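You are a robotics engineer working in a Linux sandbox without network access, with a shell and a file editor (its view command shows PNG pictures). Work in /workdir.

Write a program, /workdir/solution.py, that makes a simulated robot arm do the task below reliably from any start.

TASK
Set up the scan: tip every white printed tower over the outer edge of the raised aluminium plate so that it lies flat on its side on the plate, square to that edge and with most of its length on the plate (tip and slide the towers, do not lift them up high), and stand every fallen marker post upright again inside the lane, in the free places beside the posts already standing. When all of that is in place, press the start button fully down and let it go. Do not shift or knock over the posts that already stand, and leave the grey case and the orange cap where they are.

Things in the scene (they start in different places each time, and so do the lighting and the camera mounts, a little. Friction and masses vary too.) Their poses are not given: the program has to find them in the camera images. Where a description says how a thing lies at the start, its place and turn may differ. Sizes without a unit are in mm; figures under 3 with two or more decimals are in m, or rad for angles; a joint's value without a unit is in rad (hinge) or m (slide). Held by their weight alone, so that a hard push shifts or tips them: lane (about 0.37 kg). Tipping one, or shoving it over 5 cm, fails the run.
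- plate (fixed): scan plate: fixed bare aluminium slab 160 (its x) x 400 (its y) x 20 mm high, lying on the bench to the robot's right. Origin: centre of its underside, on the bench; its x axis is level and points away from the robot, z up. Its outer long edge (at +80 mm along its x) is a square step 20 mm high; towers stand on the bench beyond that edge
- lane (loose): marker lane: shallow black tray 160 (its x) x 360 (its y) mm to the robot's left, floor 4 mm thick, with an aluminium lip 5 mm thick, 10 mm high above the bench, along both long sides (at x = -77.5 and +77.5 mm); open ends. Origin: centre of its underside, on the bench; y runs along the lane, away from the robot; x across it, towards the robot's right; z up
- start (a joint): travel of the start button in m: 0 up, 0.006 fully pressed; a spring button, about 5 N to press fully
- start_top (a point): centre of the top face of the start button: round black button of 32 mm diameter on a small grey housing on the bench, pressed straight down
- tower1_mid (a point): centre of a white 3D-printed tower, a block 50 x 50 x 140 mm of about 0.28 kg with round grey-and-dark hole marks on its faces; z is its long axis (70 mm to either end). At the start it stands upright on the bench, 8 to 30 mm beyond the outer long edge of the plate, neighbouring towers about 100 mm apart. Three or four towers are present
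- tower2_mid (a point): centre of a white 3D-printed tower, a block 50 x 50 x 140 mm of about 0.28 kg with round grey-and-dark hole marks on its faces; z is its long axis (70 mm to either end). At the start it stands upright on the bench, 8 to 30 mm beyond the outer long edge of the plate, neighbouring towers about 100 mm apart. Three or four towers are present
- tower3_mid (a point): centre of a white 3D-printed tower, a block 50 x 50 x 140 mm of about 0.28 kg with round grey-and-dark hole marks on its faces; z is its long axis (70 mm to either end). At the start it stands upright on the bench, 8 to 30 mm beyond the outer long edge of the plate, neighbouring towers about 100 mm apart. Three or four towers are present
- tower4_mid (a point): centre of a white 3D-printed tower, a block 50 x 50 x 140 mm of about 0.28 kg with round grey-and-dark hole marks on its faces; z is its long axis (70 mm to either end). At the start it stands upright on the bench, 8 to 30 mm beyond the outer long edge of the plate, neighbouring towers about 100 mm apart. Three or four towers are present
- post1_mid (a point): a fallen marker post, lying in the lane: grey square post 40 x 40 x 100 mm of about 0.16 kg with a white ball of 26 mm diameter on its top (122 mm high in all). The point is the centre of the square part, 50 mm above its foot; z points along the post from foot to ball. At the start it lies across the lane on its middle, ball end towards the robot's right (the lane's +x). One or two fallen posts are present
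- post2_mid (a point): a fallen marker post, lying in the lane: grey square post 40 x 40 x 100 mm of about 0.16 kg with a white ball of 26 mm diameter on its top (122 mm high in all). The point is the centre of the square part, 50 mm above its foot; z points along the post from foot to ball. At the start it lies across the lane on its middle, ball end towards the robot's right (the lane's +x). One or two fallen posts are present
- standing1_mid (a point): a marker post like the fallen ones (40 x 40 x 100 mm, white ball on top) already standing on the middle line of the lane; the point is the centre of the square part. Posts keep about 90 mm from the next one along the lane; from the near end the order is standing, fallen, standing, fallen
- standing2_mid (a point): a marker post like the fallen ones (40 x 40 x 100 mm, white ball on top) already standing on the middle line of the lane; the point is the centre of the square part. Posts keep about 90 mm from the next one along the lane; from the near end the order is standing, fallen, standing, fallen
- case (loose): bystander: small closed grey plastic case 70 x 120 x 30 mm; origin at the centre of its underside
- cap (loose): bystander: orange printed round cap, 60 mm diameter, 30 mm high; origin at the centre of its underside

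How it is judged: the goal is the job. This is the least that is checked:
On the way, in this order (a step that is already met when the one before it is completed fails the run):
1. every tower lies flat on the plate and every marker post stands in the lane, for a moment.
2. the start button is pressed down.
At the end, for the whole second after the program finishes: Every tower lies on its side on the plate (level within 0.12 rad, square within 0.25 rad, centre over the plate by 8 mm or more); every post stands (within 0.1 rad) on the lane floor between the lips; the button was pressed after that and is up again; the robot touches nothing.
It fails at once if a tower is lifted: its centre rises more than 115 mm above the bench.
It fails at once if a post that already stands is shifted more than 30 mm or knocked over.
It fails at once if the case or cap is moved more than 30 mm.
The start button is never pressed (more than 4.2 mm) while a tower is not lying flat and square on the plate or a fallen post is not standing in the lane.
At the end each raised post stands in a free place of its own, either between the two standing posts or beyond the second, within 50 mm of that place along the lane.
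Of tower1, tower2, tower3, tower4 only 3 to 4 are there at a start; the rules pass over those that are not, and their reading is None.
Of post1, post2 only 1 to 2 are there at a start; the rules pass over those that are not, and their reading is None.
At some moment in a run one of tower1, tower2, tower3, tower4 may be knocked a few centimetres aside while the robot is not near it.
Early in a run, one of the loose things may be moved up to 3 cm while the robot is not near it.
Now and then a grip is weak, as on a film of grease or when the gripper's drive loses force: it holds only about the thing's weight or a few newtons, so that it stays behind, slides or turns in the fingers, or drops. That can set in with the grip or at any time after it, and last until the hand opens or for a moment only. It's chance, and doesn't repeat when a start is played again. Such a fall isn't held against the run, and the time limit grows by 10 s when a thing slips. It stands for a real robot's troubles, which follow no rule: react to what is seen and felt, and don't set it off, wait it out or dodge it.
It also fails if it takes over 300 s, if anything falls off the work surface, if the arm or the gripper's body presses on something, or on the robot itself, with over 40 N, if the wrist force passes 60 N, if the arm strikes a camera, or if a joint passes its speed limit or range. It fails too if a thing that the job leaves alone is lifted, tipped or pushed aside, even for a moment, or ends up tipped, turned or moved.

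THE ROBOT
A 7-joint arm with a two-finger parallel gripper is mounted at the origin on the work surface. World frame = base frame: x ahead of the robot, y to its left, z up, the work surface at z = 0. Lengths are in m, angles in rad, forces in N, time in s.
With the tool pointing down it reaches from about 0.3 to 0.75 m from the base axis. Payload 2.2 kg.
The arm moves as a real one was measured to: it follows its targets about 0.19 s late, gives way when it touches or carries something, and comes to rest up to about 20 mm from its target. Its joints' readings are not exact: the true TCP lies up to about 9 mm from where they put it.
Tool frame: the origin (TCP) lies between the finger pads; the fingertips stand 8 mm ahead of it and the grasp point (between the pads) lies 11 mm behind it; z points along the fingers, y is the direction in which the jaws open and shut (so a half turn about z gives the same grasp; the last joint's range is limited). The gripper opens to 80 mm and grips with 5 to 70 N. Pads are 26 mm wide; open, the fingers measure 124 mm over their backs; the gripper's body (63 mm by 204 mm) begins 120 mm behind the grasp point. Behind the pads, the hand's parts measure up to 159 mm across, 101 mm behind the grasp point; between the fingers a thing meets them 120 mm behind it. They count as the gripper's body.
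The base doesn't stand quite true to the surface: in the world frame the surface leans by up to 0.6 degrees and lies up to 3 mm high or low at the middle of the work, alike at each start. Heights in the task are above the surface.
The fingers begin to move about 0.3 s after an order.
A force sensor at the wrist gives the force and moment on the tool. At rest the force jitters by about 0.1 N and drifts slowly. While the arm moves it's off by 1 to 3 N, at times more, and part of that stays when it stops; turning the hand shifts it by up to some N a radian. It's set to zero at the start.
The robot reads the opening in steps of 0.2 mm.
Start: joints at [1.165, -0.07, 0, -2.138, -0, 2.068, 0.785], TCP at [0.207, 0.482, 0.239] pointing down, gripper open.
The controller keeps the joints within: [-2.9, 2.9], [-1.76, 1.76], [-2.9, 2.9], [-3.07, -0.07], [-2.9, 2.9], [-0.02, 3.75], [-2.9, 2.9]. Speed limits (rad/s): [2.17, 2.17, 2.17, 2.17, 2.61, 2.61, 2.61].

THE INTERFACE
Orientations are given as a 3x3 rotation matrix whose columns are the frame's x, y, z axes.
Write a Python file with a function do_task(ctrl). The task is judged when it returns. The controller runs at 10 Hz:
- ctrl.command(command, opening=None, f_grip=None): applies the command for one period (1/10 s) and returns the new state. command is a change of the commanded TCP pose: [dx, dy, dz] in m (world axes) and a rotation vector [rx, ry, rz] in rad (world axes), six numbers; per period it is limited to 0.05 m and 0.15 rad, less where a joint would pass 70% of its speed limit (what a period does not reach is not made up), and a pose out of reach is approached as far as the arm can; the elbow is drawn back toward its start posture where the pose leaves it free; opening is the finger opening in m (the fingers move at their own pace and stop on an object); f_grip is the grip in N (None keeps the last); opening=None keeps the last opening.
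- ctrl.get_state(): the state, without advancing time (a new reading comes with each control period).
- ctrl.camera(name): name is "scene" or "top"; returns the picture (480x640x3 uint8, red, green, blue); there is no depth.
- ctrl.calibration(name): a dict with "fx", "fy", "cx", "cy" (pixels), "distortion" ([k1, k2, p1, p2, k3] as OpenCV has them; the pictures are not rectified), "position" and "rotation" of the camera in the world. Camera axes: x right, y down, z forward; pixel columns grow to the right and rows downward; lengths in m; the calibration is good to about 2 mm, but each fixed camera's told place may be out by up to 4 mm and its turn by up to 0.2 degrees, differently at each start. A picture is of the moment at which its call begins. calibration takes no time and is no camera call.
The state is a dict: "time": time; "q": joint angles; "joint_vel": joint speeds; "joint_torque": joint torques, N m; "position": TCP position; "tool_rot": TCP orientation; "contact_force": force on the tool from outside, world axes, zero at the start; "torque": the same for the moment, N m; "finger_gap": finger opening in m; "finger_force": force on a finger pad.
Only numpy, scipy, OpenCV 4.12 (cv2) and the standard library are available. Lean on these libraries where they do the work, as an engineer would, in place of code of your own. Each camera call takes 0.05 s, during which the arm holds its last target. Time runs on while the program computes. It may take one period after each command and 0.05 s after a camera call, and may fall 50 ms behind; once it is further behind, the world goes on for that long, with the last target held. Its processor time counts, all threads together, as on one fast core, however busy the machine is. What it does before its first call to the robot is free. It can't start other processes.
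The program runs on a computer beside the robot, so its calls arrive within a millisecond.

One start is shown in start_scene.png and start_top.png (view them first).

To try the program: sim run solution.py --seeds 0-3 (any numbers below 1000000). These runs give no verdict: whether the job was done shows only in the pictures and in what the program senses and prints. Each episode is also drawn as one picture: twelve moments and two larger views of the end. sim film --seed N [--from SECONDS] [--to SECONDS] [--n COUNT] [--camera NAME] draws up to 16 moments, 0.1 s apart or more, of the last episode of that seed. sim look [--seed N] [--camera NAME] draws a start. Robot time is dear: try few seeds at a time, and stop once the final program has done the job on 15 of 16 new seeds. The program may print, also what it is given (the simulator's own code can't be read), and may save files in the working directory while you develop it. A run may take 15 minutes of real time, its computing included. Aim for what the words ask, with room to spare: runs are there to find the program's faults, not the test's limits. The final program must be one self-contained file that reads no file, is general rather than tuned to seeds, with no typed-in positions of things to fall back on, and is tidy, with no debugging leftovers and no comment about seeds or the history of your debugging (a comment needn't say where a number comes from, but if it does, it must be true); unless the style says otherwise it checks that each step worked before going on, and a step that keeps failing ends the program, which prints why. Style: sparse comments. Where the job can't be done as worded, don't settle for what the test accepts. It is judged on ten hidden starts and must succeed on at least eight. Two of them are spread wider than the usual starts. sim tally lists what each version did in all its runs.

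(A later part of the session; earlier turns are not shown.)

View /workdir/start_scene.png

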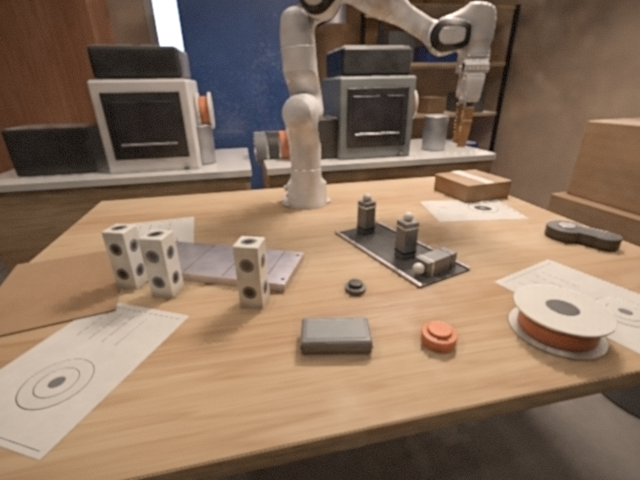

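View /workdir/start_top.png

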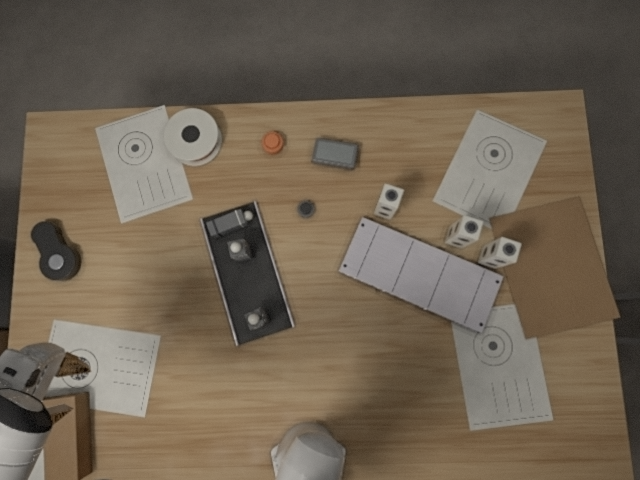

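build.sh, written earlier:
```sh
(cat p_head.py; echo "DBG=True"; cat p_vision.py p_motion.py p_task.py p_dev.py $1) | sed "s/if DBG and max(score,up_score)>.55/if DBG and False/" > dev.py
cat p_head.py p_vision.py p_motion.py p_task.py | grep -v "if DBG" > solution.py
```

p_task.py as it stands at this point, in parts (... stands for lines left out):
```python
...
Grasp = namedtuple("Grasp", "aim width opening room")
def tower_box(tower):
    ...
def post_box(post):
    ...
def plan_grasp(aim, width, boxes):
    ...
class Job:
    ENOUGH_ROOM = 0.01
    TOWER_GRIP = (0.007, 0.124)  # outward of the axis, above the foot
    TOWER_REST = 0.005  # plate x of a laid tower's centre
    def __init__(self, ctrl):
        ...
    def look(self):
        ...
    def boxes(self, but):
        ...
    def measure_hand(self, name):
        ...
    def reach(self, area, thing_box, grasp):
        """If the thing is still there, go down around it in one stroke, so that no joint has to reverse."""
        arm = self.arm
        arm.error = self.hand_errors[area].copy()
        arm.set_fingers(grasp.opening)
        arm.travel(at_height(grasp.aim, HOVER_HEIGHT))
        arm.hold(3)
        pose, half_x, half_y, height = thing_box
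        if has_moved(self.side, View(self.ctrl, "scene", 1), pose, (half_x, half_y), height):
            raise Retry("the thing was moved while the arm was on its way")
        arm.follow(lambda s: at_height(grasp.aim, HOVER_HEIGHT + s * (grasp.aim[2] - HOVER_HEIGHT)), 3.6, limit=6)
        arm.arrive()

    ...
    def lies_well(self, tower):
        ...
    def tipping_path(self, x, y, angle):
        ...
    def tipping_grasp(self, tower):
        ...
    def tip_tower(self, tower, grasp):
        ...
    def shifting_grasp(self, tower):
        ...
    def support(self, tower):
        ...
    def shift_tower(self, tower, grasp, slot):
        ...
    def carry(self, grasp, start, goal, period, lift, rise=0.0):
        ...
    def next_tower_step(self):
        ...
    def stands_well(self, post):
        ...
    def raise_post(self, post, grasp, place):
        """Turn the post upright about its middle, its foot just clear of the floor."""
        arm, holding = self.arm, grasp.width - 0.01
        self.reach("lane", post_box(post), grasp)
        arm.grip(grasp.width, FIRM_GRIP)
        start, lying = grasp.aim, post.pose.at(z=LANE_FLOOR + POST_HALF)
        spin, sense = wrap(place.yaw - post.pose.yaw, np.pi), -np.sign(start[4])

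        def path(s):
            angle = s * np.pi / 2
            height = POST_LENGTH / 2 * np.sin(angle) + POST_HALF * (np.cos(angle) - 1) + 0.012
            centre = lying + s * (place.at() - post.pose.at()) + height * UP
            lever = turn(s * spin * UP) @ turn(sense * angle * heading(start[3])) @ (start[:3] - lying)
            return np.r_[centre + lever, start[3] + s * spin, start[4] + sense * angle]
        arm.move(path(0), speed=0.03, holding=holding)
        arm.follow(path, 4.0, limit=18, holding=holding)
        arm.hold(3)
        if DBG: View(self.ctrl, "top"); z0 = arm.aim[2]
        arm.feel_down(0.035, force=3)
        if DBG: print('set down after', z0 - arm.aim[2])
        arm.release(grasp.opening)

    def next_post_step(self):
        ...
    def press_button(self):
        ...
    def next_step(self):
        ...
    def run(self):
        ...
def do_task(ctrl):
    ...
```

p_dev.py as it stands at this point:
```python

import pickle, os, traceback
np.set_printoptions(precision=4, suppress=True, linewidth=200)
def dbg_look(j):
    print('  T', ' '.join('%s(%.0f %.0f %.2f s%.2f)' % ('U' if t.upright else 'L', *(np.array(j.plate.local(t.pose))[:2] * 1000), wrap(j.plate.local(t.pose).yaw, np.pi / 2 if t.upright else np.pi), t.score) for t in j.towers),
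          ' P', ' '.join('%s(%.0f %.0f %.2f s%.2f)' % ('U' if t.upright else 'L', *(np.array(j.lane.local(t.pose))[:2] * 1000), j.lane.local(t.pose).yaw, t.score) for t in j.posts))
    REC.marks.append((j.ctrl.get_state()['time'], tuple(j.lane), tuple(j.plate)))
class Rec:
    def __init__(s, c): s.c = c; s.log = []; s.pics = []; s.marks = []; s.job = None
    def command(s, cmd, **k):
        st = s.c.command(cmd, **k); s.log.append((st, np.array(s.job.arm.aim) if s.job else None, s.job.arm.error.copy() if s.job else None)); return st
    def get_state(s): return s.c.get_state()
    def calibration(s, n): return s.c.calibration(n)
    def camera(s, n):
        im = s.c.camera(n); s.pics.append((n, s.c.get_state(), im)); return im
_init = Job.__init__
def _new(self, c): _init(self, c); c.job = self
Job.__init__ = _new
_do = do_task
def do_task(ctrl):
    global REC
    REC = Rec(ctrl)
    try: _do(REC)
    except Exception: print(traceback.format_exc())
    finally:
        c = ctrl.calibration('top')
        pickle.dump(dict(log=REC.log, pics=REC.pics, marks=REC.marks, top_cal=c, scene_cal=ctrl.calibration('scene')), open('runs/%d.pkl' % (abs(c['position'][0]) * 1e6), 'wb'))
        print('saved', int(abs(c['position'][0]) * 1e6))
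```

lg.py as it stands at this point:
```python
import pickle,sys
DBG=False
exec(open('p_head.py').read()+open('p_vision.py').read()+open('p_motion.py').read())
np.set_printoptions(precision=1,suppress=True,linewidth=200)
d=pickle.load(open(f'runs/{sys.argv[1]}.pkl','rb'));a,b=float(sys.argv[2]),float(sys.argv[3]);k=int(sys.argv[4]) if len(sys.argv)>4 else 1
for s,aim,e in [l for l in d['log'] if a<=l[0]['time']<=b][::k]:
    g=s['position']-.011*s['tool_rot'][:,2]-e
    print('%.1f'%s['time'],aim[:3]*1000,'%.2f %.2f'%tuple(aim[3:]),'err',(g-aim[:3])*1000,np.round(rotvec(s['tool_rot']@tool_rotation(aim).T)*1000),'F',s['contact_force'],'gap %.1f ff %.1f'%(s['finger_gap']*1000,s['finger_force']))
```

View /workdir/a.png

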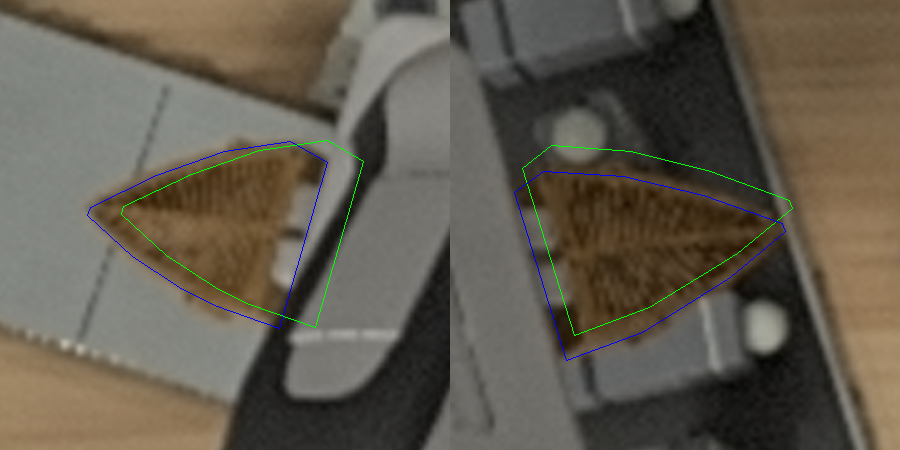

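```bash
cd /workdir; python3 - <<'E'
s=open('p_task.py').read()
s=s.replace("""        pose, half_x, half_y, height = thing_box
""","""        if DBG: View(self.ctrl, "top", 1)
        pose, half_x, half_y, height = thing_box
""")
s=s.replace("""        self.reach("lane", post_box(post), grasp)
""","""        if DBG: print('    place', np.array(self.lane.local(place)) * 1000)
        self.reach("lane", post_box(post), grasp)
""")
open('p_task.py','w').write(s)
s=open('p_dev.py').read()
s=s.replace("    print('  T',","    print('  yaw %.2f %.2f' % (wrap(j.plate.yaw), wrap(j.lane.yaw)), ' T',")
open('p_dev.py','w').write(s)
E
sh build.sh; sim run dev.py --seeds 2-3
```

```text
seed 2: ran (126.87 s, 4.97 s of it while the program computed)
  peaks (forces smoothed over 0.04 s; joint_speed as a share of its limit): {'wrist_N': 7.76, 'joint_speed': 0.76}
  printed:
      yaw -0.58 -1.36  T U(123 -148 -0.00 s0.75) U(133 -47 -0.12 s0.81) U(121 51 0.04 s0.83) U(120 156 0.05 s0.88)  P U(-11 -140 0.00 s0.88) L(-2 -48 -0.01 s0.85) U(-1 48 0.00 s0.85) L(2 132 0.03 s0.80)
      0.7 s: measure hand
         []
       hand [9 8] 12.813901
    hand error plate [-0.009  -0.008   0.0033]
      yaw -0.58 -1.36  T U(123 -148 0.01 s0.74) U(133 -47 -0.11 s0.82) U(121 51 0.04 s0.83) U(120 156 0.06 s0.88)  P U(-11 -141 0.00 s0.88) L(-3 -48 -0.01 s0.84) U(-1 48 0.00 s0.84) L(2 132 0.02 s0.80)
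     13.1 s: tip tower
         [array([0.032, 0.076])]
       moved [0 0] 0.9648165
      yaw -0.58 -1.36  T U(123 -148 0.02 s0.74) U(133 -47 -0.11 s0.82) U(121 51 0.01 s0.84) L(-2 148 -0.01 s0.88)  P U(-11 -141 0.00 s0.88) L(-3 -48 -0.01 s0.84) U(-1 48 0.00 s0.84) L(2 132 0.02 s0.80)
     30.1 s: tip tower
         [array([0.025, 0.075])]
       moved [0 0] 0.9681925
      yaw -0.58 -1.36  T U(123 -148 0.02 s0.74) U(132 -47 -0.15 s0.82) L(-3 44 -0.02 s0.88) L(-2 148 -0.01 s0.88)  P U(-11 -141 0.00 s0.88) L(-3 -48 -0.01 s0.84) U(-1 48 0.00 s0.84) L(2 132 0.02 s0.80)
     47.3 s: tip tower
         [array([0.027, 0.076])]
       moved [0 0] 0.9696492
      yaw -0.58 -1.36  T U(123 -148 0.05 s0.78) L(-4 -53 -0.02 s0.87) L(-3 44 -0.01 s0.88) L(-42 163 -0.04 s0.87)  P U(-11 -141 0.00 s0.88) L(-3 -48 -0.01 s0.84) U(-1 48 0.00 s0.85) L(2 132 0.02 s0.80)
     65.1 s: tip tower
         [array([0.074, 0.076])]
       moved [0 0] 0.97461784
      yaw -0.58 -1.36  T L(-2 -154 -0.03 s0.85) L(-4 -53 -0.02 s0.87) L(-3 44 -0.01 s0.88) L(-42 163 -0.04 s0.86)  P U(-11 -141 0.00 s0.88) L(-3 -48 -0.01 s0.84) U(-1 48 0.00 s0.85) L(2 132 0.02 s0.80)
     83.3 s: measure hand
         []
       hand [-3 -3] 9.179856
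    hand error lane [0.003  0.003  0.0033]
      yaw -0.58 -1.36  T L(-2 -154 -0.03 s0.85) L(-4 -53 -0.02 s0.87) L(-3 44 -0.01 s0.88) L(-42 163 -0.04 s0.87)  P U(-11 -141 0.00 s0.88) L(-2 -48 -0.01 s0.84) U(-1 48 0.00 s0.85) L(2 132 0.03 s0.80)
     88.1 s: raise post
         [array([0.033, 0.066])]
        place [  0.     -46.5013   0.    ]
       moved [0 0] 0.95855564
    set down after 0.020491983947120415
      yaw -0.58 -1.36  T L(-2 -154 -0.03 s0.85) L(-4 -53 -0.02 s0.87) L(-3 44 -0.01 s0.88) L(-42 163 -0.04 s0.86)  P U(-11 -140 0.00 s0.88) U(5 -44 0.00 s0.89) U(-1 48 0.00 s0.84) L(2 132 0.02 s0.80)
    105.9 s: raise post
         [array([0.025, 0.065])]
        place [  0.     137.9056   0.    ]
       moved [0 0] 0.9694237
    set down after 0.017624214636817973
      yaw -0.58 -1.35  T L(-2 -154 -0.03 s0.85) L(-4 -53 -0.02 s0.87) L(-3 44 -0.02 s0.88) L(-42 163 -0.04 s0.87)  P U(-11 -141 0.00 s0.88) U(5 -45 0.00 s0.89) U(-1 48 0.00 s0.85)
      setback: only 4 towers and 3 posts are in sight
      yaw -0.58 -1.35  T L(-2 -154 -0.03 s0.85) L(-4 -53 -0.02 s0.87) L(-3 44 -0.02 s0.88) L(-41 163 -0.04 s0.86)  P U(-11 -140 0.00 s0.87) U(5 -45 0.00 s0.89) U(-1 48 0.00 s0.85)
      setback: only 4 towers and 3 posts are in sight
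      yaw -0.58 -1.36  T L(-2 -154 -0.03 s0.86) L(-4 -53 -0.02 s0.87) L(-3 44 -0.02 s0.88) L(-42 163 -0.04 s0.87)  P U(-11 -140 0.00 s0.88) U(5 -45 0.00 s0.90) U(-1 48 0.00 s0.85)
      setback: only 4 towers and 3 posts are in sight
      yaw -0.58 -1.35  T L(-2 -154 -0.03 s0.85) L(-4 -53 -0.02 s0.87) L(-3 44 -0.02 s0.88) L(-41 163 -0.03 s0.87)  P U(-11 -140 0.00 s0.88) U(5 -45 0.00 s0.90) U(-1 48 0.00 s0.86)
      setback: only 4 towers and 3 posts are in sight
    gave up: only 4 towers and 3 posts are in sight
    saved 316571
seed 3: ran (152.11 s, 4.76 s of it while the program computed)
  peaks (forces smoothed over 0.04 s; joint_speed as a share of its limit): {'wrist_N': 13.93, 'joint_speed': 0.72}
  printed:
      yaw -0.44 -1.33  T U(123 -149 0.17 s0.75) U(120 -47 -0.08 s0.81) U(115 55 -0.09 s0.85) U(132 152 0.10 s0.90)  P U(-11 -133 0.00 s0.87) L(-4 -48 -0.06 s0.91) U(1 50 0.00 s0.85) L(1 138 0.10 s0.79)
      0.7 s: measure hand
         []
       hand [5 6] 12.3038225
    hand error plate [-0.005  -0.006   0.0032]
      yaw -0.44 -1.33  T U(123 -149 0.17 s0.74) U(120 -47 -0.08 s0.81) U(115 55 -0.09 s0.85) U(132 152 0.10 s0.90)  P U(-11 -133 0.00 s0.87) L(-4 -48 -0.06 s0.91) U(1 50 0.00 s0.85) L(1 138 0.10 s0.79)
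     12.9 s: tip tower
         [array([0.026, 0.076])]
       moved [0 0] 0.9725626
      yaw -0.44 -1.33  T U(123 -149 0.17 s0.74) U(120 -47 -0.08 s0.81) U(116 56 -0.11 s0.90) L(-5 145 -0.02 s0.84)  P U(-11 -133 0.00 s0.87) L(-4 -48 -0.06 s0.91) U(1 50 0.00 s0.85) L(1 138 0.10 s0.79)
     29.9 s: tip tower
         [array([0.03 , 0.076])]
       moved [0 0] 0.9692791
      yaw -0.44 -1.33  T U(123 -149 0.17 s0.75) U(120 -47 -0.14 s0.80) L(-3 49 -0.00 s0.86) L(-49 257 -0.05 s0.80)  P U(-11 -133 0.00 s0.87) L(-4 -48 -0.06 s0.91) U(1 50 0.00 s0.85) L(1 138 0.10 s0.79)
     46.9 s: tip tower
         [array([0.025, 0.075])]
       moved [0 0] 0.97303176
      yaw -0.44 -1.33  T U(123 -149 0.18 s0.74) L(-3 -53 -0.01 s0.85) L(-3 49 -0.00 s0.86) L(-48 257 -0.05 s0.80)  P U(-11 -133 0.00 s0.87) L(-4 -48 -0.06 s0.91) U(1 50 0.00 s0.85) L(1 138 0.10 s0.79)
     64.4 s: tip tower
         [array([0.071, 0.076])]
       moved [0 0] 0.9709797
      yaw -0.44 -1.33  T L(-4 -154 -0.03 s0.86) L(-3 -54 -0.02 s0.85) L(-3 49 -0.00 s0.86) L(-49 257 -0.05 s0.80)  P U(-11 -133 0.00 s0.87) L(-4 -48 -0.06 s0.91) U(1 50 0.00 s0.85) L(1 138 0.10 s0.79)
     82.3 s: shift tower
         [array([0.121, 0.076])]
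       moved [0 0] 0.9715512
      yaw -0.44 -1.33  T L(-4 -154 -0.03 s0.86) L(-3 -54 -0.02 s0.85) L(-3 49 -0.00 s0.83) L(4 143 -0.02 s0.85)  P U(-11 -133 0.00 s0.87) L(-4 -48 -0.06 s0.91) U(1 50 0.00 s0.85) L(1 138 0.10 s0.79)
     99.4 s: measure hand
         []
       hand [-8 -6] 9.228006
    hand error lane [0.008  0.006  0.0032]
      yaw -0.44 -1.33  T L(-4 -154 -0.03 s0.86) L(-3 -54 -0.02 s0.85) L(-3 49 -0.00 s0.83) L(4 143 -0.02 s0.85)  P U(-11 -133 0.00 s0.87) L(-4 -48 -0.06 s0.91) U(1 50 0.00 s0.85) L(1 138 0.10 s0.79)
    104.2 s: raise post
         [array([0.023, 0.063])]
        place [  0.     -41.1957   0.    ]
       moved [0 0] 0.95190793
    set down after 0.01868600747101859
      yaw -0.44 -1.33  T L(-3 -154 -0.03 s0.86) L(-3 -54 -0.02 s0.85) L(-3 49 -0.00 s0.83) L(4 143 -0.02 s0.85)  P U(-11 -133 0.00 s0.87) U(7 -38 0.00 s0.88) U(1 50 0.00 s0.85) L(1 138 0.10 s0.79)
    121.9 s: raise post
         [array([0.031, 0.066])]
        place [  0.     140.3718   0.    ]
       moved [0 0] 0.9593006
    set down after 0.016920336639449904
      yaw -0.44 -1.33  T L(-3 -154 -0.03 s0.85) L(-3 -54 -0.02 s0.85) L(-3 49 -0.00 s0.83) L(4 143 -0.02 s0.85)  P U(-11 -134 0.00 s0.87) U(6 -39 0.00 s0.88) U(0 49 0.00 s0.89) U(6 142 0.00 s0.81)
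    139.5 s: press button
         []
       button [ 0.704 -0.001  0.   ] 0.82 0.8178097 0.01079933
    button bottom -0.0003417657703263244
      yaw -0.44 -1.33  T L(-3 -154 -0.03 s0.85) L(-3 -53 -0.01 s0.85) L(-3 49 -0.00 s0.83) L(4 143 -0.02 s0.85)  P U(-11 -134 0.00 s0.87) U(7 -39 0.00 s0.87) U(0 50 0.00 s0.89) U(5 143 0.00 s0.81)
    done: the towers lie on the plate, the posts stand, start was pressed
    saved 329835
seed 2 drawn, picture: /workdir/pics/film_21_2.png
seed 3 drawn, picture: /workdir/pics/film_21_3.png
2 run
```

View /workdir/pics/film_21_2.png

```bash
cd /workdir; cat > pv.py <<'E'
import sys,pickle,cv2,numpy as np
# usage: run cam u0 v0 u1 v1 K times...
d=pickle.load(open(f'runs/{sys.argv[1]}.pkl','rb'));cam=sys.argv[2];u0,v0,u1,v1,K=map(int,sys.argv[3:8]);o=[]
P=[p for p in d['pics'] if p[0]==cam]
for t in map(float,sys.argv[8:]):
    n,s,im=min(P,key=lambda p:abs(p[1]['time']-t))
    z=cv2.resize(im[v0:v1,u0:u1,::-1],None,fx=K,fy=K,interpolation=cv2.INTER_CUBIC);cv2.putText(z,'%.1f'%s['time'],(5,20),0,.7,(0,255,0),2);o.append(z)
c=max(1,1900//o[0].shape[1]);c=min(c,len(o))
while len(o)%c:o.append(o[0]*0)
cv2.imwrite('a.png',np.vstack([np.hstack(o[i:i+c]) for i in range(0,len(o),c)]))
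E
python3 pv.py 316571 top 110 160 270 350 4 91 102 126; python3 lg.py 329835 145 149.5 1;  python3 lg.py 329835 110 119.5 2; python3 lg.py 329835 88 97 3
```

View /workdir/a.png

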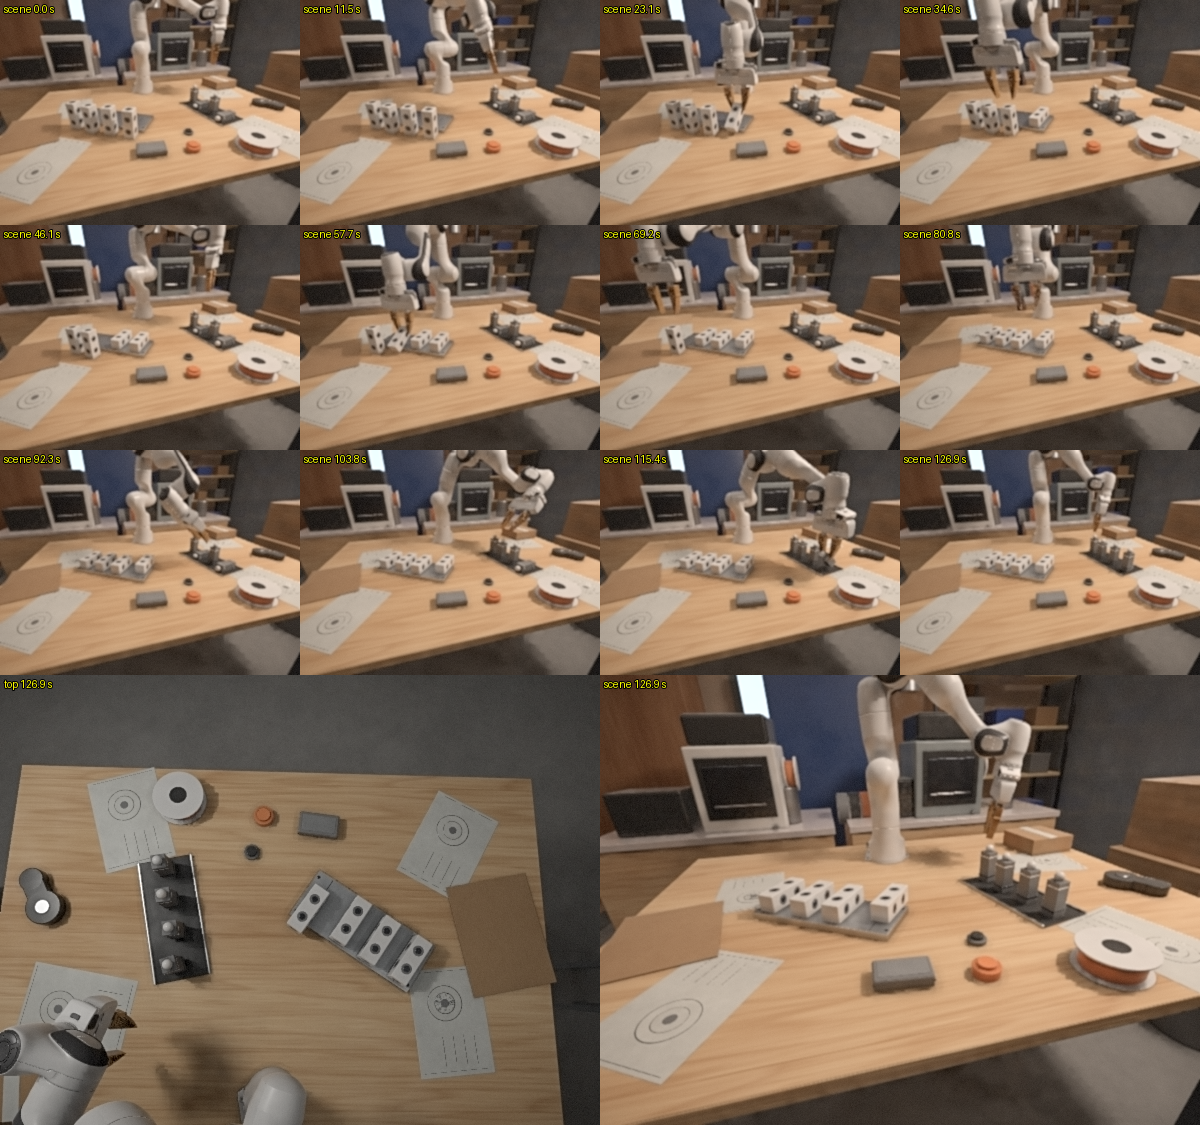

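```text
145.1 [704.   -1.5  36.8] -1.57 0.00 err [ 0.1 -0.3  3.6] [ 6. 11. 19.] F [ 0.  -0.3  1.7] gap 0.5 ff 0.8
145.2 [704.   -1.5  35.6] -1.57 0.00 err [ 0.1 -0.3  4.3] [ 6. 10. 20.] F [-0.2 -0.2  2.1] gap 0.5 ff 0.9
145.3 [704.   -1.5  34.4] -1.57 0.00 err [ 0.1 -0.3  4.6] [ 6.  9. 20.] F [ 0.  -0.6  2.4] gap 0.5 ff 1.2
145.4 [704.   -1.5  33.2] -1.57 0.00 err [ 0.1 -0.3  4.7] [ 6.  9. 20.] F [ 0.  -0.4  3.2] gap 0.5 ff 1.5
145.5 [704.   -1.5  32. ] -1.57 0.00 err [ 0.1 -0.2  4.9] [ 6.  8. 20.] F [-0.5 -0.3  3.3] gap 0.5 ff 1.7
145.6 [704.   -1.5  30.8] -1.57 0.00 err [ 0.1 -0.2  5.2] [ 5.  8. 19.] F [-0.5 -0.6  4.2] gap 0.5 ff 2.0
145.7 [704.   -1.5  29.6] -1.57 0.00 err [ 0.1 -0.2  5.6] [ 5.  8. 19.] F [-0.8 -0.2  4.5] gap 0.5 ff 2.2
145.8 [704.   -1.5  28.4] -1.57 0.00 err [ 0.1 -0.2  5.9] [ 5.  7. 18.] F [-1.2 -0.6  6.3] gap 0.5 ff 3.2
145.9 [704.   -1.5  27.2] -1.57 0.00 err [ 0.1 -0.2  7. ] [ 5.  7. 17.] F [-1.5 -0.5  7.5] gap 0.5 ff 3.8
146.0 [704.   -1.5  26. ] -1.57 0.00 err [ 0.2 -0.2  8.1] [ 5.  7. 17.] F [-1.8 -0.5  8. ] gap 0.5 ff 4.0
146.1 [704.   -1.5  24.8] -1.57 0.00 err [ 0.2 -0.2  9.2] [ 5.  7. 16.] F [-2.2 -0.4  9.3] gap 0.5 ff 4.7
146.2 [704.   -1.5  23.6] -1.57 0.00 err [ 0.2 -0.2 10.2] [ 5.  6. 16.] F [-2.5 -0.5 10.9] gap 0.5 ff 5.4
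146.3 [704.   -1.5  22.4] -1.57 0.00 err [ 0.2 -0.2 11.3] [ 5.  6. 15.] F [-3.1 -0.3 12.3] gap 0.5 ff 6.1
146.4 [704.   -1.5  21.2] -1.57 0.00 err [ 0.2 -0.2 12.3] [ 5.  6. 15.] F [-3.4 -0.4 13.3] gap 0.5 ff 6.8
146.5 [704.2  -1.7  33.7] -1.57 0.00 err [0.1 0.  0.2] [ 4.  6. 15.] F [-3.6 -0.1 10.4] gap 0.5 ff 5.1
146.6 [704.2  -1.7  33.7] -1.57 0.00 err [ 0.1 -0.   0.2] [ 4.  6. 15.] F [-3.5 -0.3 10.4] gap 0.5 ff 5.1
146.7 [704.2  -1.7  33.7] -1.57 0.00 err [0.1 0.  0.2] [ 4.  6. 15.] F [-3.2 -0.3 10.8] gap 0.5 ff 5.4
146.8 [704.1  -1.6  35.2] -1.57 0.00 err [ 0.2 -0.  -1. ] [ 4.  5. 14.] F [-3.2 -0.1  8.3] gap 0.5 ff 4.1
146.9 [704.1  -1.6  38.9] -1.57 0.00 err [ 0.3 -0.  -4.6] [ 4.  5. 14.] F [-3.2 -0.   6.6] gap 0.5 ff 3.4
147.0 [704.1  -1.6  43.8] -1.57 0.00 err [ 0.5 -0.  -9.2] [ 3.  5. 13.] F [-2.6 -0.1  4.7] gap 0.5 ff 2.4
147.1 [704.   -1.5  48.7] -1.57 0.00 err [  1.   -0.1 -13. ] [ 3.  3. 13.] F [-2.2 -0.4  4.2] gap 0.5 ff 2.1
147.2 [704.   -1.5  52.5] -1.57 0.00 err [  2.2  -0.1 -14. ] [ 3. -1. 13.] F [-1.1 -0.3  2.2] gap 0.5 ff 1.3
147.3 [704.   -1.5  54. ] -1.57 0.00 err [  3.6  -0.1 -12. ] [ 2. -6. 12.] F [ 0.3  0.1 -0.3] gap 0.5 ff 0.0
147.4 [704.   -1.5  57.2] -1.57 0.00 err [  4.9  -0.  -12. ] [  2. -10.  11.] F [0.3 0.2 0.1] gap 0.5 ff 0.0
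147.5 [704.   -1.5  65.9] -1.57 0.00 err [  6.6  -0.  -15.7] [  2. -16.  11.] F [ 0.3 -0.3 -0.6] gap 0.5 ff 0.0
147.6 [704.   -1.5  78.8] -1.57 0.00 err [  7.2   0.  -19.8] [  2. -19.  11.] F [ 0.5 -0.6 -0. ] gap 0.5 ff 0.0
147.7 [704.   -1.5  94.9] -1.57 0.00 err [  6.6   0.2 -22.2] [  3. -19.  10.] F [-0.2  0.1 -0.5] gap 0.5 ff 0.0
147.8 [704.   -1.5 112.8] -1.57 0.00 err [  5.2   0.4 -22.2] [  4. -19.  10.] F [ 0.1  0.1 -0.1] gap 0.5 ff 0.0
147.9 [704.   -1.5 131.2] -1.57 0.00 err [  3.    0.6 -20.4] [  5. -18.  10.] F [0.7 0.1 0.3] gap 0.5 ff 0.0
148.0 [704.   -1.5 149.1] -1.57 0.00 err [  0.4   0.8 -17.6] [  6. -17.  10.] F [ 0.3 -0.5  0.2] gap 0.5 ff 0.0
148.1 [704.   -1.5 165.2] -1.57 0.00 err [ -1.6   0.9 -14.2] [  6. -17.  10.] F [ 0.5 -0.2 -1.1] gap 0.5 ff 0.0
148.2 [704.   -1.5 178.1] -1.57 0.00 err [ -2.6   0.8 -10.8] [  7. -16.  10.] F [0.3 0.2 0.6] gap 0.5 ff 0.0
148.3 [704.   -1.5 186.8] -1.57 0.00 err [-2.8  0.7 -7.5] [  7. -16.   9.] F [ 0.7 -0.4 -0. ] gap 0.5 ff 0.0
148.4 [704.   -1.5 190. ] -1.57 0.00 err [-2.3  0.6 -3.6] [  7. -16.   9.] F [ 0.2  0.  -0. ] gap 0.5 ff 0.0
148.5 [702.4   5.8 191.1] -1.56 0.00 err [-0.5 -5.  -2.4] [  7. -15.   2.] F [ 0.5 -1.7  0.3] gap 0.5 ff 0.0
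148.6 [697.4  26.5 194.1] -1.53 0.00 err [  3.8 -17.2  -5.2] [ 11. -12. -14.] F [ 0.  -1.7 -0.6] gap 0.5 ff 0.0
148.7 [688.3  58.2 198.8] -1.49 0.00 err [ 11.2 -29.6  -8.2] [ 16.  -9. -31.] F [ 1.4 -2.7  0.1] gap 0.5 ff 0.0
148.8 [674.2  98.6 204.9] -1.43 0.00 err [ 20.8 -37.7  -9.5] [ 20.  -8. -47.] F [ 1.9 -1.8 -0.4] gap 0.5 ff 0.0
148.9 [654.3 145.  211.9] -1.35 0.00 err [ 29.6 -40.1  -9.4] [ 23.  -6. -59.] F [ 0.7 -5.5 -1.7] gap 0.5 ff 0.0
149.0 [628.1 194.6 219.4] -1.27 0.00 err [ 36.7 -39.8  -8.3] [ 26.  -4. -67.] F [ 0.9 -1.9 -0.1] gap 0.5 ff 0.0
149.1 [595.4 244.8 226.6] -1.18 0.00 err [ 42.7 -41.   -6.9] [ 26.   0. -74.] F [0.4 0.9 1.1] gap 0.5 ff 0.0
149.2 [556.8 293.1 233.2] -1.09 0.00 err [ 48.6 -45.5  -5.5] [ 25.   6. -85.] F [ 3.5  0.4 -0.6] gap 0.5 ff 0.0
149.3 [513.4 337.4 238.6] -0.99 0.00 err [ 55.  -51.5  -4.4] [  21.   14. -102.] F [ 1.  -0.2  1.6] gap 0.5 ff 0.0
149.4 [466.8 376.1 242.6] -0.89 0.00 err [ 61.5 -56.3  -3.3] [  14.   21. -115.] F [ 1.7  0.8 -1. ] gap 0.5 ff 0.0
149.5 [418.8 408.4 245.3] -0.80 0.00 err [ 67.3 -58.5  -2.4] [   3.   26. -118.] F [ 2.4 -0.   0.5] gap 0.5 ff 0.0
110.0 [413.8 237.2  29. ] 0.18 0.79 err [0.3 0.1 0.5] [-2. 13.  8.] F [0.1 0.5 0.5] gap 63.0 ff 0.0
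110.2 [413.8 237.2  29. ] 0.18 0.79 err [ 1.   0.5 -0.3] [ 0. 12.  6.] F [-0.3  0.1  0.9] gap 63.0 ff 0.0
110.5 [413.8 237.2  29. ] 0.18 0.79 err [ 1.8  1.1 -0.5] [ 3. 10.  2.] F [-0.1  0.2  0.7] gap 63.0 ff 0.0
110.7 [413.8 237.2  29. ] 0.18 0.79 err [ 2.5  1.7 -0.5] [ 5.  9. -0.] F [-0.7  0.   0.4] gap 56.8 ff 0.2
110.8 [413.8 237.2  29. ] 0.18 0.79 err [ 3.1  2.3 -0.4] [ 8.  9. -3.] F [-0.7 -0.3  0.9] gap 38.3 ff 34.9
111.0 [413.8 237.2  29. ] 0.18 0.79 err [ 3.9  2.5 -0.3] [10.  7. -7.] F [-0.3 -0.1  0.3] gap 38.3 ff 34.8
111.2 [413.8 237.2  32.1] 0.18 0.79 err [ 4.7  2.6 -3.4] [11.  6. -9.] F [-0.4  0.3 -0.2] gap 38.3 ff 34.8
111.5 [413.8 237.2  37.9] 0.18 0.79 err [ 4.3  2.1 -9.1] [12.  6. -5.] F [-0.1  0.4 -0.8] gap 38.3 ff 34.8
111.7 [413.8 237.2  41. ] 0.18 0.79 err [ 5.   0.9 -9.8] [12.  0.  2.] F [-0.4  0.6 -1. ] gap 38.3 ff 34.8
111.8 [413.9 237.2  41.9] 0.18 0.77 err [ 5.2  0.5 -5.2] [22. -9. 10.] F [-0.1  0.1 -1. ] gap 38.3 ff 34.8
112.0 [414.  237.4  44.4] 0.18 0.74 err [ 3.  -0.1 -3.7] [ 33. -11.  16.] F [-0.6 -0.3 -1.2] gap 38.3 ff 34.8
112.2 [414.3 237.6  48.3] 0.18 0.69 err [ 1.5 -1.  -3.7] [42. -6. 17.] F [-0.8  0.6 -1.2] gap 38.3 ff 34.8
112.5 [414.6 238.1  53.4] 0.19 0.62 err [ 1.6 -2.5 -3.5] [49.  1. 17.] F [-0.7  0.  -1.2] gap 38.3 ff 34.8
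112.7 [414.9 238.8  59.2] 0.19 0.54 err [ 1.  -1.5 -3.2] [52.  7. 19.] F [-0.4  0.7 -0.5] gap 38.3 ff 34.8
112.8 [415.2 239.9  65.5] 0.19 0.45 err [-0.5 -0.1 -3. ] [52. 14. 22.] F [-0.9  0.5 -1. ] gap 38.3 ff 34.8
113.0 [415.5 241.3  72. ] 0.20 0.34 err [-1.1 -0.9 -2.6] [50. 20. 23.] F [-0.9  0.6 -0.6] gap 38.3 ff 34.8
113.2 [415.8 243.   78.2] 0.20 0.23 err [-1.6 -2.3 -2.3] [47. 25. 23.] F [-0.   0.6 -1.3] gap 38.3 ff 34.8
113.5 [415.9 245.1  83.9] 0.21 0.12 err [-4.5 -4.  -3.1] [44. 24. 20.] F [-0.5  0.3 -0.9] gap 38.3 ff 34.8
113.7 [416.1 247.5  88.8] 0.21 0.00 err [-2.9 -1.7 -2.9] [54.  6. 18.] F [-0.   0.4 -1.4] gap 38.3 ff 34.8
113.8 [416.1 250.1  92.7] 0.22 -0.12 err [-3.9 -0.7  1.4] [64.  4. 18.] F [-0.3  0.4 -0.9] gap 38.3 ff 34.8
114.0 [416.1 252.9  95.5] 0.22 -0.23 err [-4.7 -2.3  4.4] [70.  6. 17.] F [ 0.3  0.4 -0.8] gap 38.3 ff 34.8
114.2 [416.  255.6  97.2] 0.22 -0.34 err [-4.  -2.7  1.9] [72. 12. 15.] F [-0.6  0.6 -1.9] gap 38.3 ff 34.8
114.5 [415.9 258.2  97.9] 0.23 -0.45 err [-3.1 -1.2 -1. ] [71. 19. 14.] F [-0.7  0.2 -2.2] gap 38.3 ff 34.8
114.7 [415.8 260.6  97.7] 0.23 -0.54 err [-2.7  0.5 -1.3] [68. 23. 13.] F [-0.5  0.9 -1.3] gap 38.3 ff 34.8
114.8 [415.6 262.8  97. ] 0.24 -0.62 err [-1.7  0.6 -0.5] [63. 24. 11.] F [ 0.1  0.3 -1.5] gap 38.3 ff 34.8
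115.0 [415.5 264.5  96. ] 0.24 -0.69 err [-0.3 -0.4 -0.7] [57. 24.  9.] F [-0.3  0.4 -1.6] gap 38.3 ff 34.8
115.2 [415.4 265.9  95. ] 0.24 -0.74 err [ 0.3 -0.4 -1.5] [48. 23.  7.] F [-0.2  0.2 -1.8] gap 38.3 ff 34.8
115.5 [415.3 266.7  94.3] 0.24 -0.77 err [ 0.6  0.4 -1.8] [38. 21.  6.] F [-0.   0.4 -1.8] gap 38.3 ff 34.8
115.7 [415.3 267.   94. ] 0.24 -0.79 err [ 1.2  1.1 -1.7] [27. 17.  5.] F [-0.4  0.2 -2. ] gap 38.3 ff 34.8
115.8 [415.3 267.   94. ] 0.24 -0.79 err [ 2.4  0.6 -0.7] [19. 12.  6.] F [-0.5  0.5 -1.6] gap 38.3 ff 34.8
116.2 [415.3 267.   92.5] 0.24 -0.79 err [3.2 0.2 1.8] [14.  6.  7.] F [-0.2  0.5 -1.8] gap 38.3 ff 34.8
116.3 [415.3 267.   89.5] 0.24 -0.79 err [ 2.9 -0.3  3.6] [8. 4. 9.] F [ 0.   0.7 -1.9] gap 38.3 ff 34.8
116.5 [415.3 267.   86.5] 0.24 -0.79 err [ 2.1 -1.4  4. ] [-0.  3.  9.] F [-0.3 -0.1 -1.7] gap 38.3 ff 34.8
116.8 [415.3 267.   83.5] 0.24 -0.79 err [ 1.3 -2.6  4.3] [-9.  1.  9.] F [ 0.   0.3 -1.9] gap 38.3 ff 34.8
117.0 [415.3 267.   80.5] 0.24 -0.79 err [ 0.8 -3.5  5. ] [-16.  -0.   9.] F [-0.2  0.4 -1.6] gap 38.3 ff 34.8
117.2 [415.3 267.   77.5] 0.24 -0.79 err [ 0.7 -3.2  5.2] [-20.  -2.  10.] F [-0.5  0.2 -1.9] gap 38.3 ff 34.8
117.3 [415.3 267.   74.5] 0.24 -0.79 err [ 0.6 -2.1  4.1] [-20.  -2.  10.] F [-0.2  0.1 -1.8] gap 38.3 ff 34.8
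117.5 [415.3 267.   71.5] 0.24 -0.79 err [ 0.7 -1.7  3.8] [-20.  -3.   9.] F [-0.9  0.3  1.9] gap 38.3 ff 34.9
117.8 [416.  265.3  75.3] 0.24 -0.79 err [ 0.2 -0.1  0.3] [-21.  -5.   7.] F [-0.3  0.2 -2. ] gap 38.3 ff 34.9
118.0 [416.  265.3  75.3] 0.24 -0.79 err [ 1.1 -0.6  0.5] [-19.  -7.   4.] F [-0.2  0.3 -2. ] gap 38.3 ff 34.9
118.2 [416.  265.3  75.3] 0.24 -0.79 err [ 1.4 -0.9  0.9] [-19.  -9.   2.] F [-0.2  0.1 -1.8] gap 38.3 ff 34.9
118.3 [416.  265.3  75.3] 0.24 -0.79 err [ 1.7 -0.8  1.6] [-20. -11.   2.] F [-0.3  0.4 -0.3] gap 54.1 ff 0.0
118.5 [416.  265.3  75.3] 0.24 -0.79 err [ 1.8 -0.7  2.1] [-21. -13.   2.] F [-0.1  0.2 -0.3] gap 62.8 ff 0.0
118.8 [416.  265.3  75.3] 0.24 -0.79 err [ 1.6 -0.7  2.4] [-21. -14.   0.] F [-0.2  0.2 -0.3] gap 63.0 ff 0.0
119.0 [416.  265.3  89.8] 0.24 -0.79 err [  2.8   0.6 -10.6] [-19. -18.  -0.] F [-0.2  0.4 -1.3] gap 63.0 ff 0.0
119.2 [416.  265.3 123.1] 0.24 -0.79 err [  6.1   4.2 -27.8] [-11. -33.  -5.] F [-0.9 -0.5 -3. ] gap 63.0 ff 0.0
119.3 [416.  265.3 160.3] 0.24 -0.79 err [  5.6   4.8 -23.2] [-10. -38.  -9.] F [-0.7  0.9 -1.4] gap 63.0 ff 0.0
88.0 [555.4  29.3  52.4] -2.07 0.00 err [ 0.2 -0.6  4.5] [-10.   6.   4.] F [-0.1 -0.6  0.2] gap 76.0 ff 0.0
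88.3 [555.4  29.3  43.8] -2.07 0.00 err [ 0.3 -0.5  2.4] [-10.   5.   4.] F [ 0.  -1.1  0.5] gap 76.0 ff 0.0
88.6 [555.4  29.3  42. ] -2.07 0.00 err [ 0.5 -0.3  0.2] [-10.   5.   4.] F [ 0.1 -1.1  0.1] gap 76.0 ff 0.0
88.9 [555.4  29.3  42. ] -2.07 0.00 err [ 0.6 -0.1  0.1] [-9.  4.  3.] F [ 0.2 -0.9  0. ] gap 76.0 ff 0.0
89.2 [555.4  29.3  42. ] -2.07 0.00 err [0.9 0.4 0.1] [-8.  3.  3.] F [ 0.2 -1.   0. ] gap 60.2 ff 0.1
89.5 [555.4  29.3  42. ] -2.07 0.00 err [1.  1.2 0.1] [-7.  2.  3.] F [-0.1 -0.5  1.3] gap 48.0 ff 35.0
89.8 [555.4  29.3  45. ] -2.07 0.00 err [ 1.   1.1 -3. ] [-6.  2.  3.] F [-0.3 -0.2  2. ] gap 48.0 ff 35.0
90.1 [555.4  29.3  56. ] -2.07 0.00 err [  1.2   0.2 -13.5] [-6.  2.  1.] F [-0.2 -0.7 -3.1] gap 48.0 ff 35.0
90.4 [555.4  29.3  65.2] -2.07 0.00 err [  4.7  -0.8 -11. ] [ -4. -11.  -2.] F [ 0.5 -0.9 -2.7] gap 48.0 ff 35.0
90.7 [555.4  28.   66. ] -2.07 0.00 err [4.1 1.6 0.7] [ -2. -14.  -1.] F [ 0.5 -1.1 -2.4] gap 48.0 ff 35.0
91.0 [555.6  21.4  66. ] -2.06 0.00 err [-0.7  2.9 -1.9] [ -3.  -6. -13.] F [ 0.3 -1.3 -3.2] gap 48.0 ff 35.0
91.3 [555.8  10.6  66. ] -2.06 0.00 err [-0.8  5.1 -1.8] [ -3.  -6. -33.] F [-0.3 -0.5 -2.7] gap 48.0 ff 35.0
91.6 [556.1  -3.5  66. ] -2.05 0.00 err [-0.6  5.9 -0.9] [ -3.  -8. -34.] F [ 0.5 -1.2 -2.7] gap 48.0 ff 35.0
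91.9 [556.4 -19.5  66. ] -2.05 0.00 err [-1.2  5.9 -0.7] [ -3.  -8. -30.] F [-0.  -0.8 -2.4] gap 48.0 ff 35.0
92.2 [556.8 -36.3  66. ] -2.04 0.00 err [-2.5  6.1 -0.7] [ -4.  -8. -26.] F [-0.1 -0.5 -2.6] gap 48.0 ff 35.0
92.5 [557.2 -52.7  66. ] -2.03 0.00 err [-3.   5.2  0.9] [ -5.  -7. -22.] F [-0.3 -1.2 -3.5] gap 48.0 ff 35.0
92.8 [557.5 -67.6  66. ] -2.03 0.00 err [-2.6  4.9  3.4] [ -6.  -9. -18.] F [ 0.1 -0.5 -3. ] gap 48.0 ff 35.0
93.1 [557.7 -79.6  66. ] -2.02 0.00 err [-3.2  4.1  4.2] [ -7.  -9. -15.] F [ 0.3 -1.1 -2.8] gap 48.0 ff 35.0
93.4 [557.9 -87.7  66. ] -2.02 0.00 err [-1.9  2.4  1.8] [ -7.  -8. -13.] F [-0.7 -0.7 -3.2] gap 48.0 ff 35.0
93.7 [558.  -90.7  66. ] -2.01 0.00 err [-0.6  0.2  0.3] [ -8.  -6. -11.] F [ 0.3 -1.  -2.8] gap 48.0 ff 35.0
94.0 [558.  -90.7  66. ] -2.01 0.00 err [-0.3 -0.4  0.7] [-7. -5. -9.] F [ 0.1 -0.9 -2.8] gap 48.0 ff 35.0
94.3 [558.  -90.7  61.5] -2.01 0.00 err [-1.5 -0.5  2.4] [-7. -0. -9.] F [-0.1 -1.3 -2.6] gap 48.0 ff 35.0
94.6 [558.  -90.7  57. ] -2.01 0.00 err [-1.  -0.7  5.9] [-7.  1. -9.] F [-0.9 -0.5  1.1] gap 48.0 ff 35.0
94.9 [557.  -91.4  62.9] -2.01 0.00 err [ 0.2 -0.2  0.1] [-6.  0. -9.] F [-0.2 -0.7 -1.1] gap 48.0 ff 35.0
95.2 [557.  -91.4  62.9] -2.01 0.00 err [ 0.2 -0.4  0.1] [-5. -0. -9.] F [ 0.  -0.7 -2.1] gap 48.0 ff 35.0
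95.5 [557.  -91.4  62.9] -2.01 0.00 err [ 3.3 -1.2  2.4] [-6. -6. -9.] F [-0.2 -0.9  0.4] gap 63.8 ff 0.0
95.8 [557.  -91.4  66.5] -2.01 0.00 err [ 3.4 -1.  -1.1] [-5. -6. -9.] F [-0.  -0.8 -0. ] gap 64.1 ff 0.0
96.1 [557.  -91.4 107.6] -2.01 0.00 err [  5.1  -0.7 -23.7] [-2. -1. -9.] F [-1.  -1.2 -1. ] gap 64.1 ff 0.0
96.4 [557.  -91.4 162.5] -2.01 0.00 err [  4.9   0.1 -15.3] [ 3. -5. -9.] F [-0.3 -1.3  0.4] gap 64.1 ff 0.0
96.7 [557.  -91.4 190. ] -2.01 0.00 err [ 0.1  0.9 -0.4] [  5. -12.  -9.] F [-0.4 -1.4  1.4] gap 64.1 ff 0.0
```

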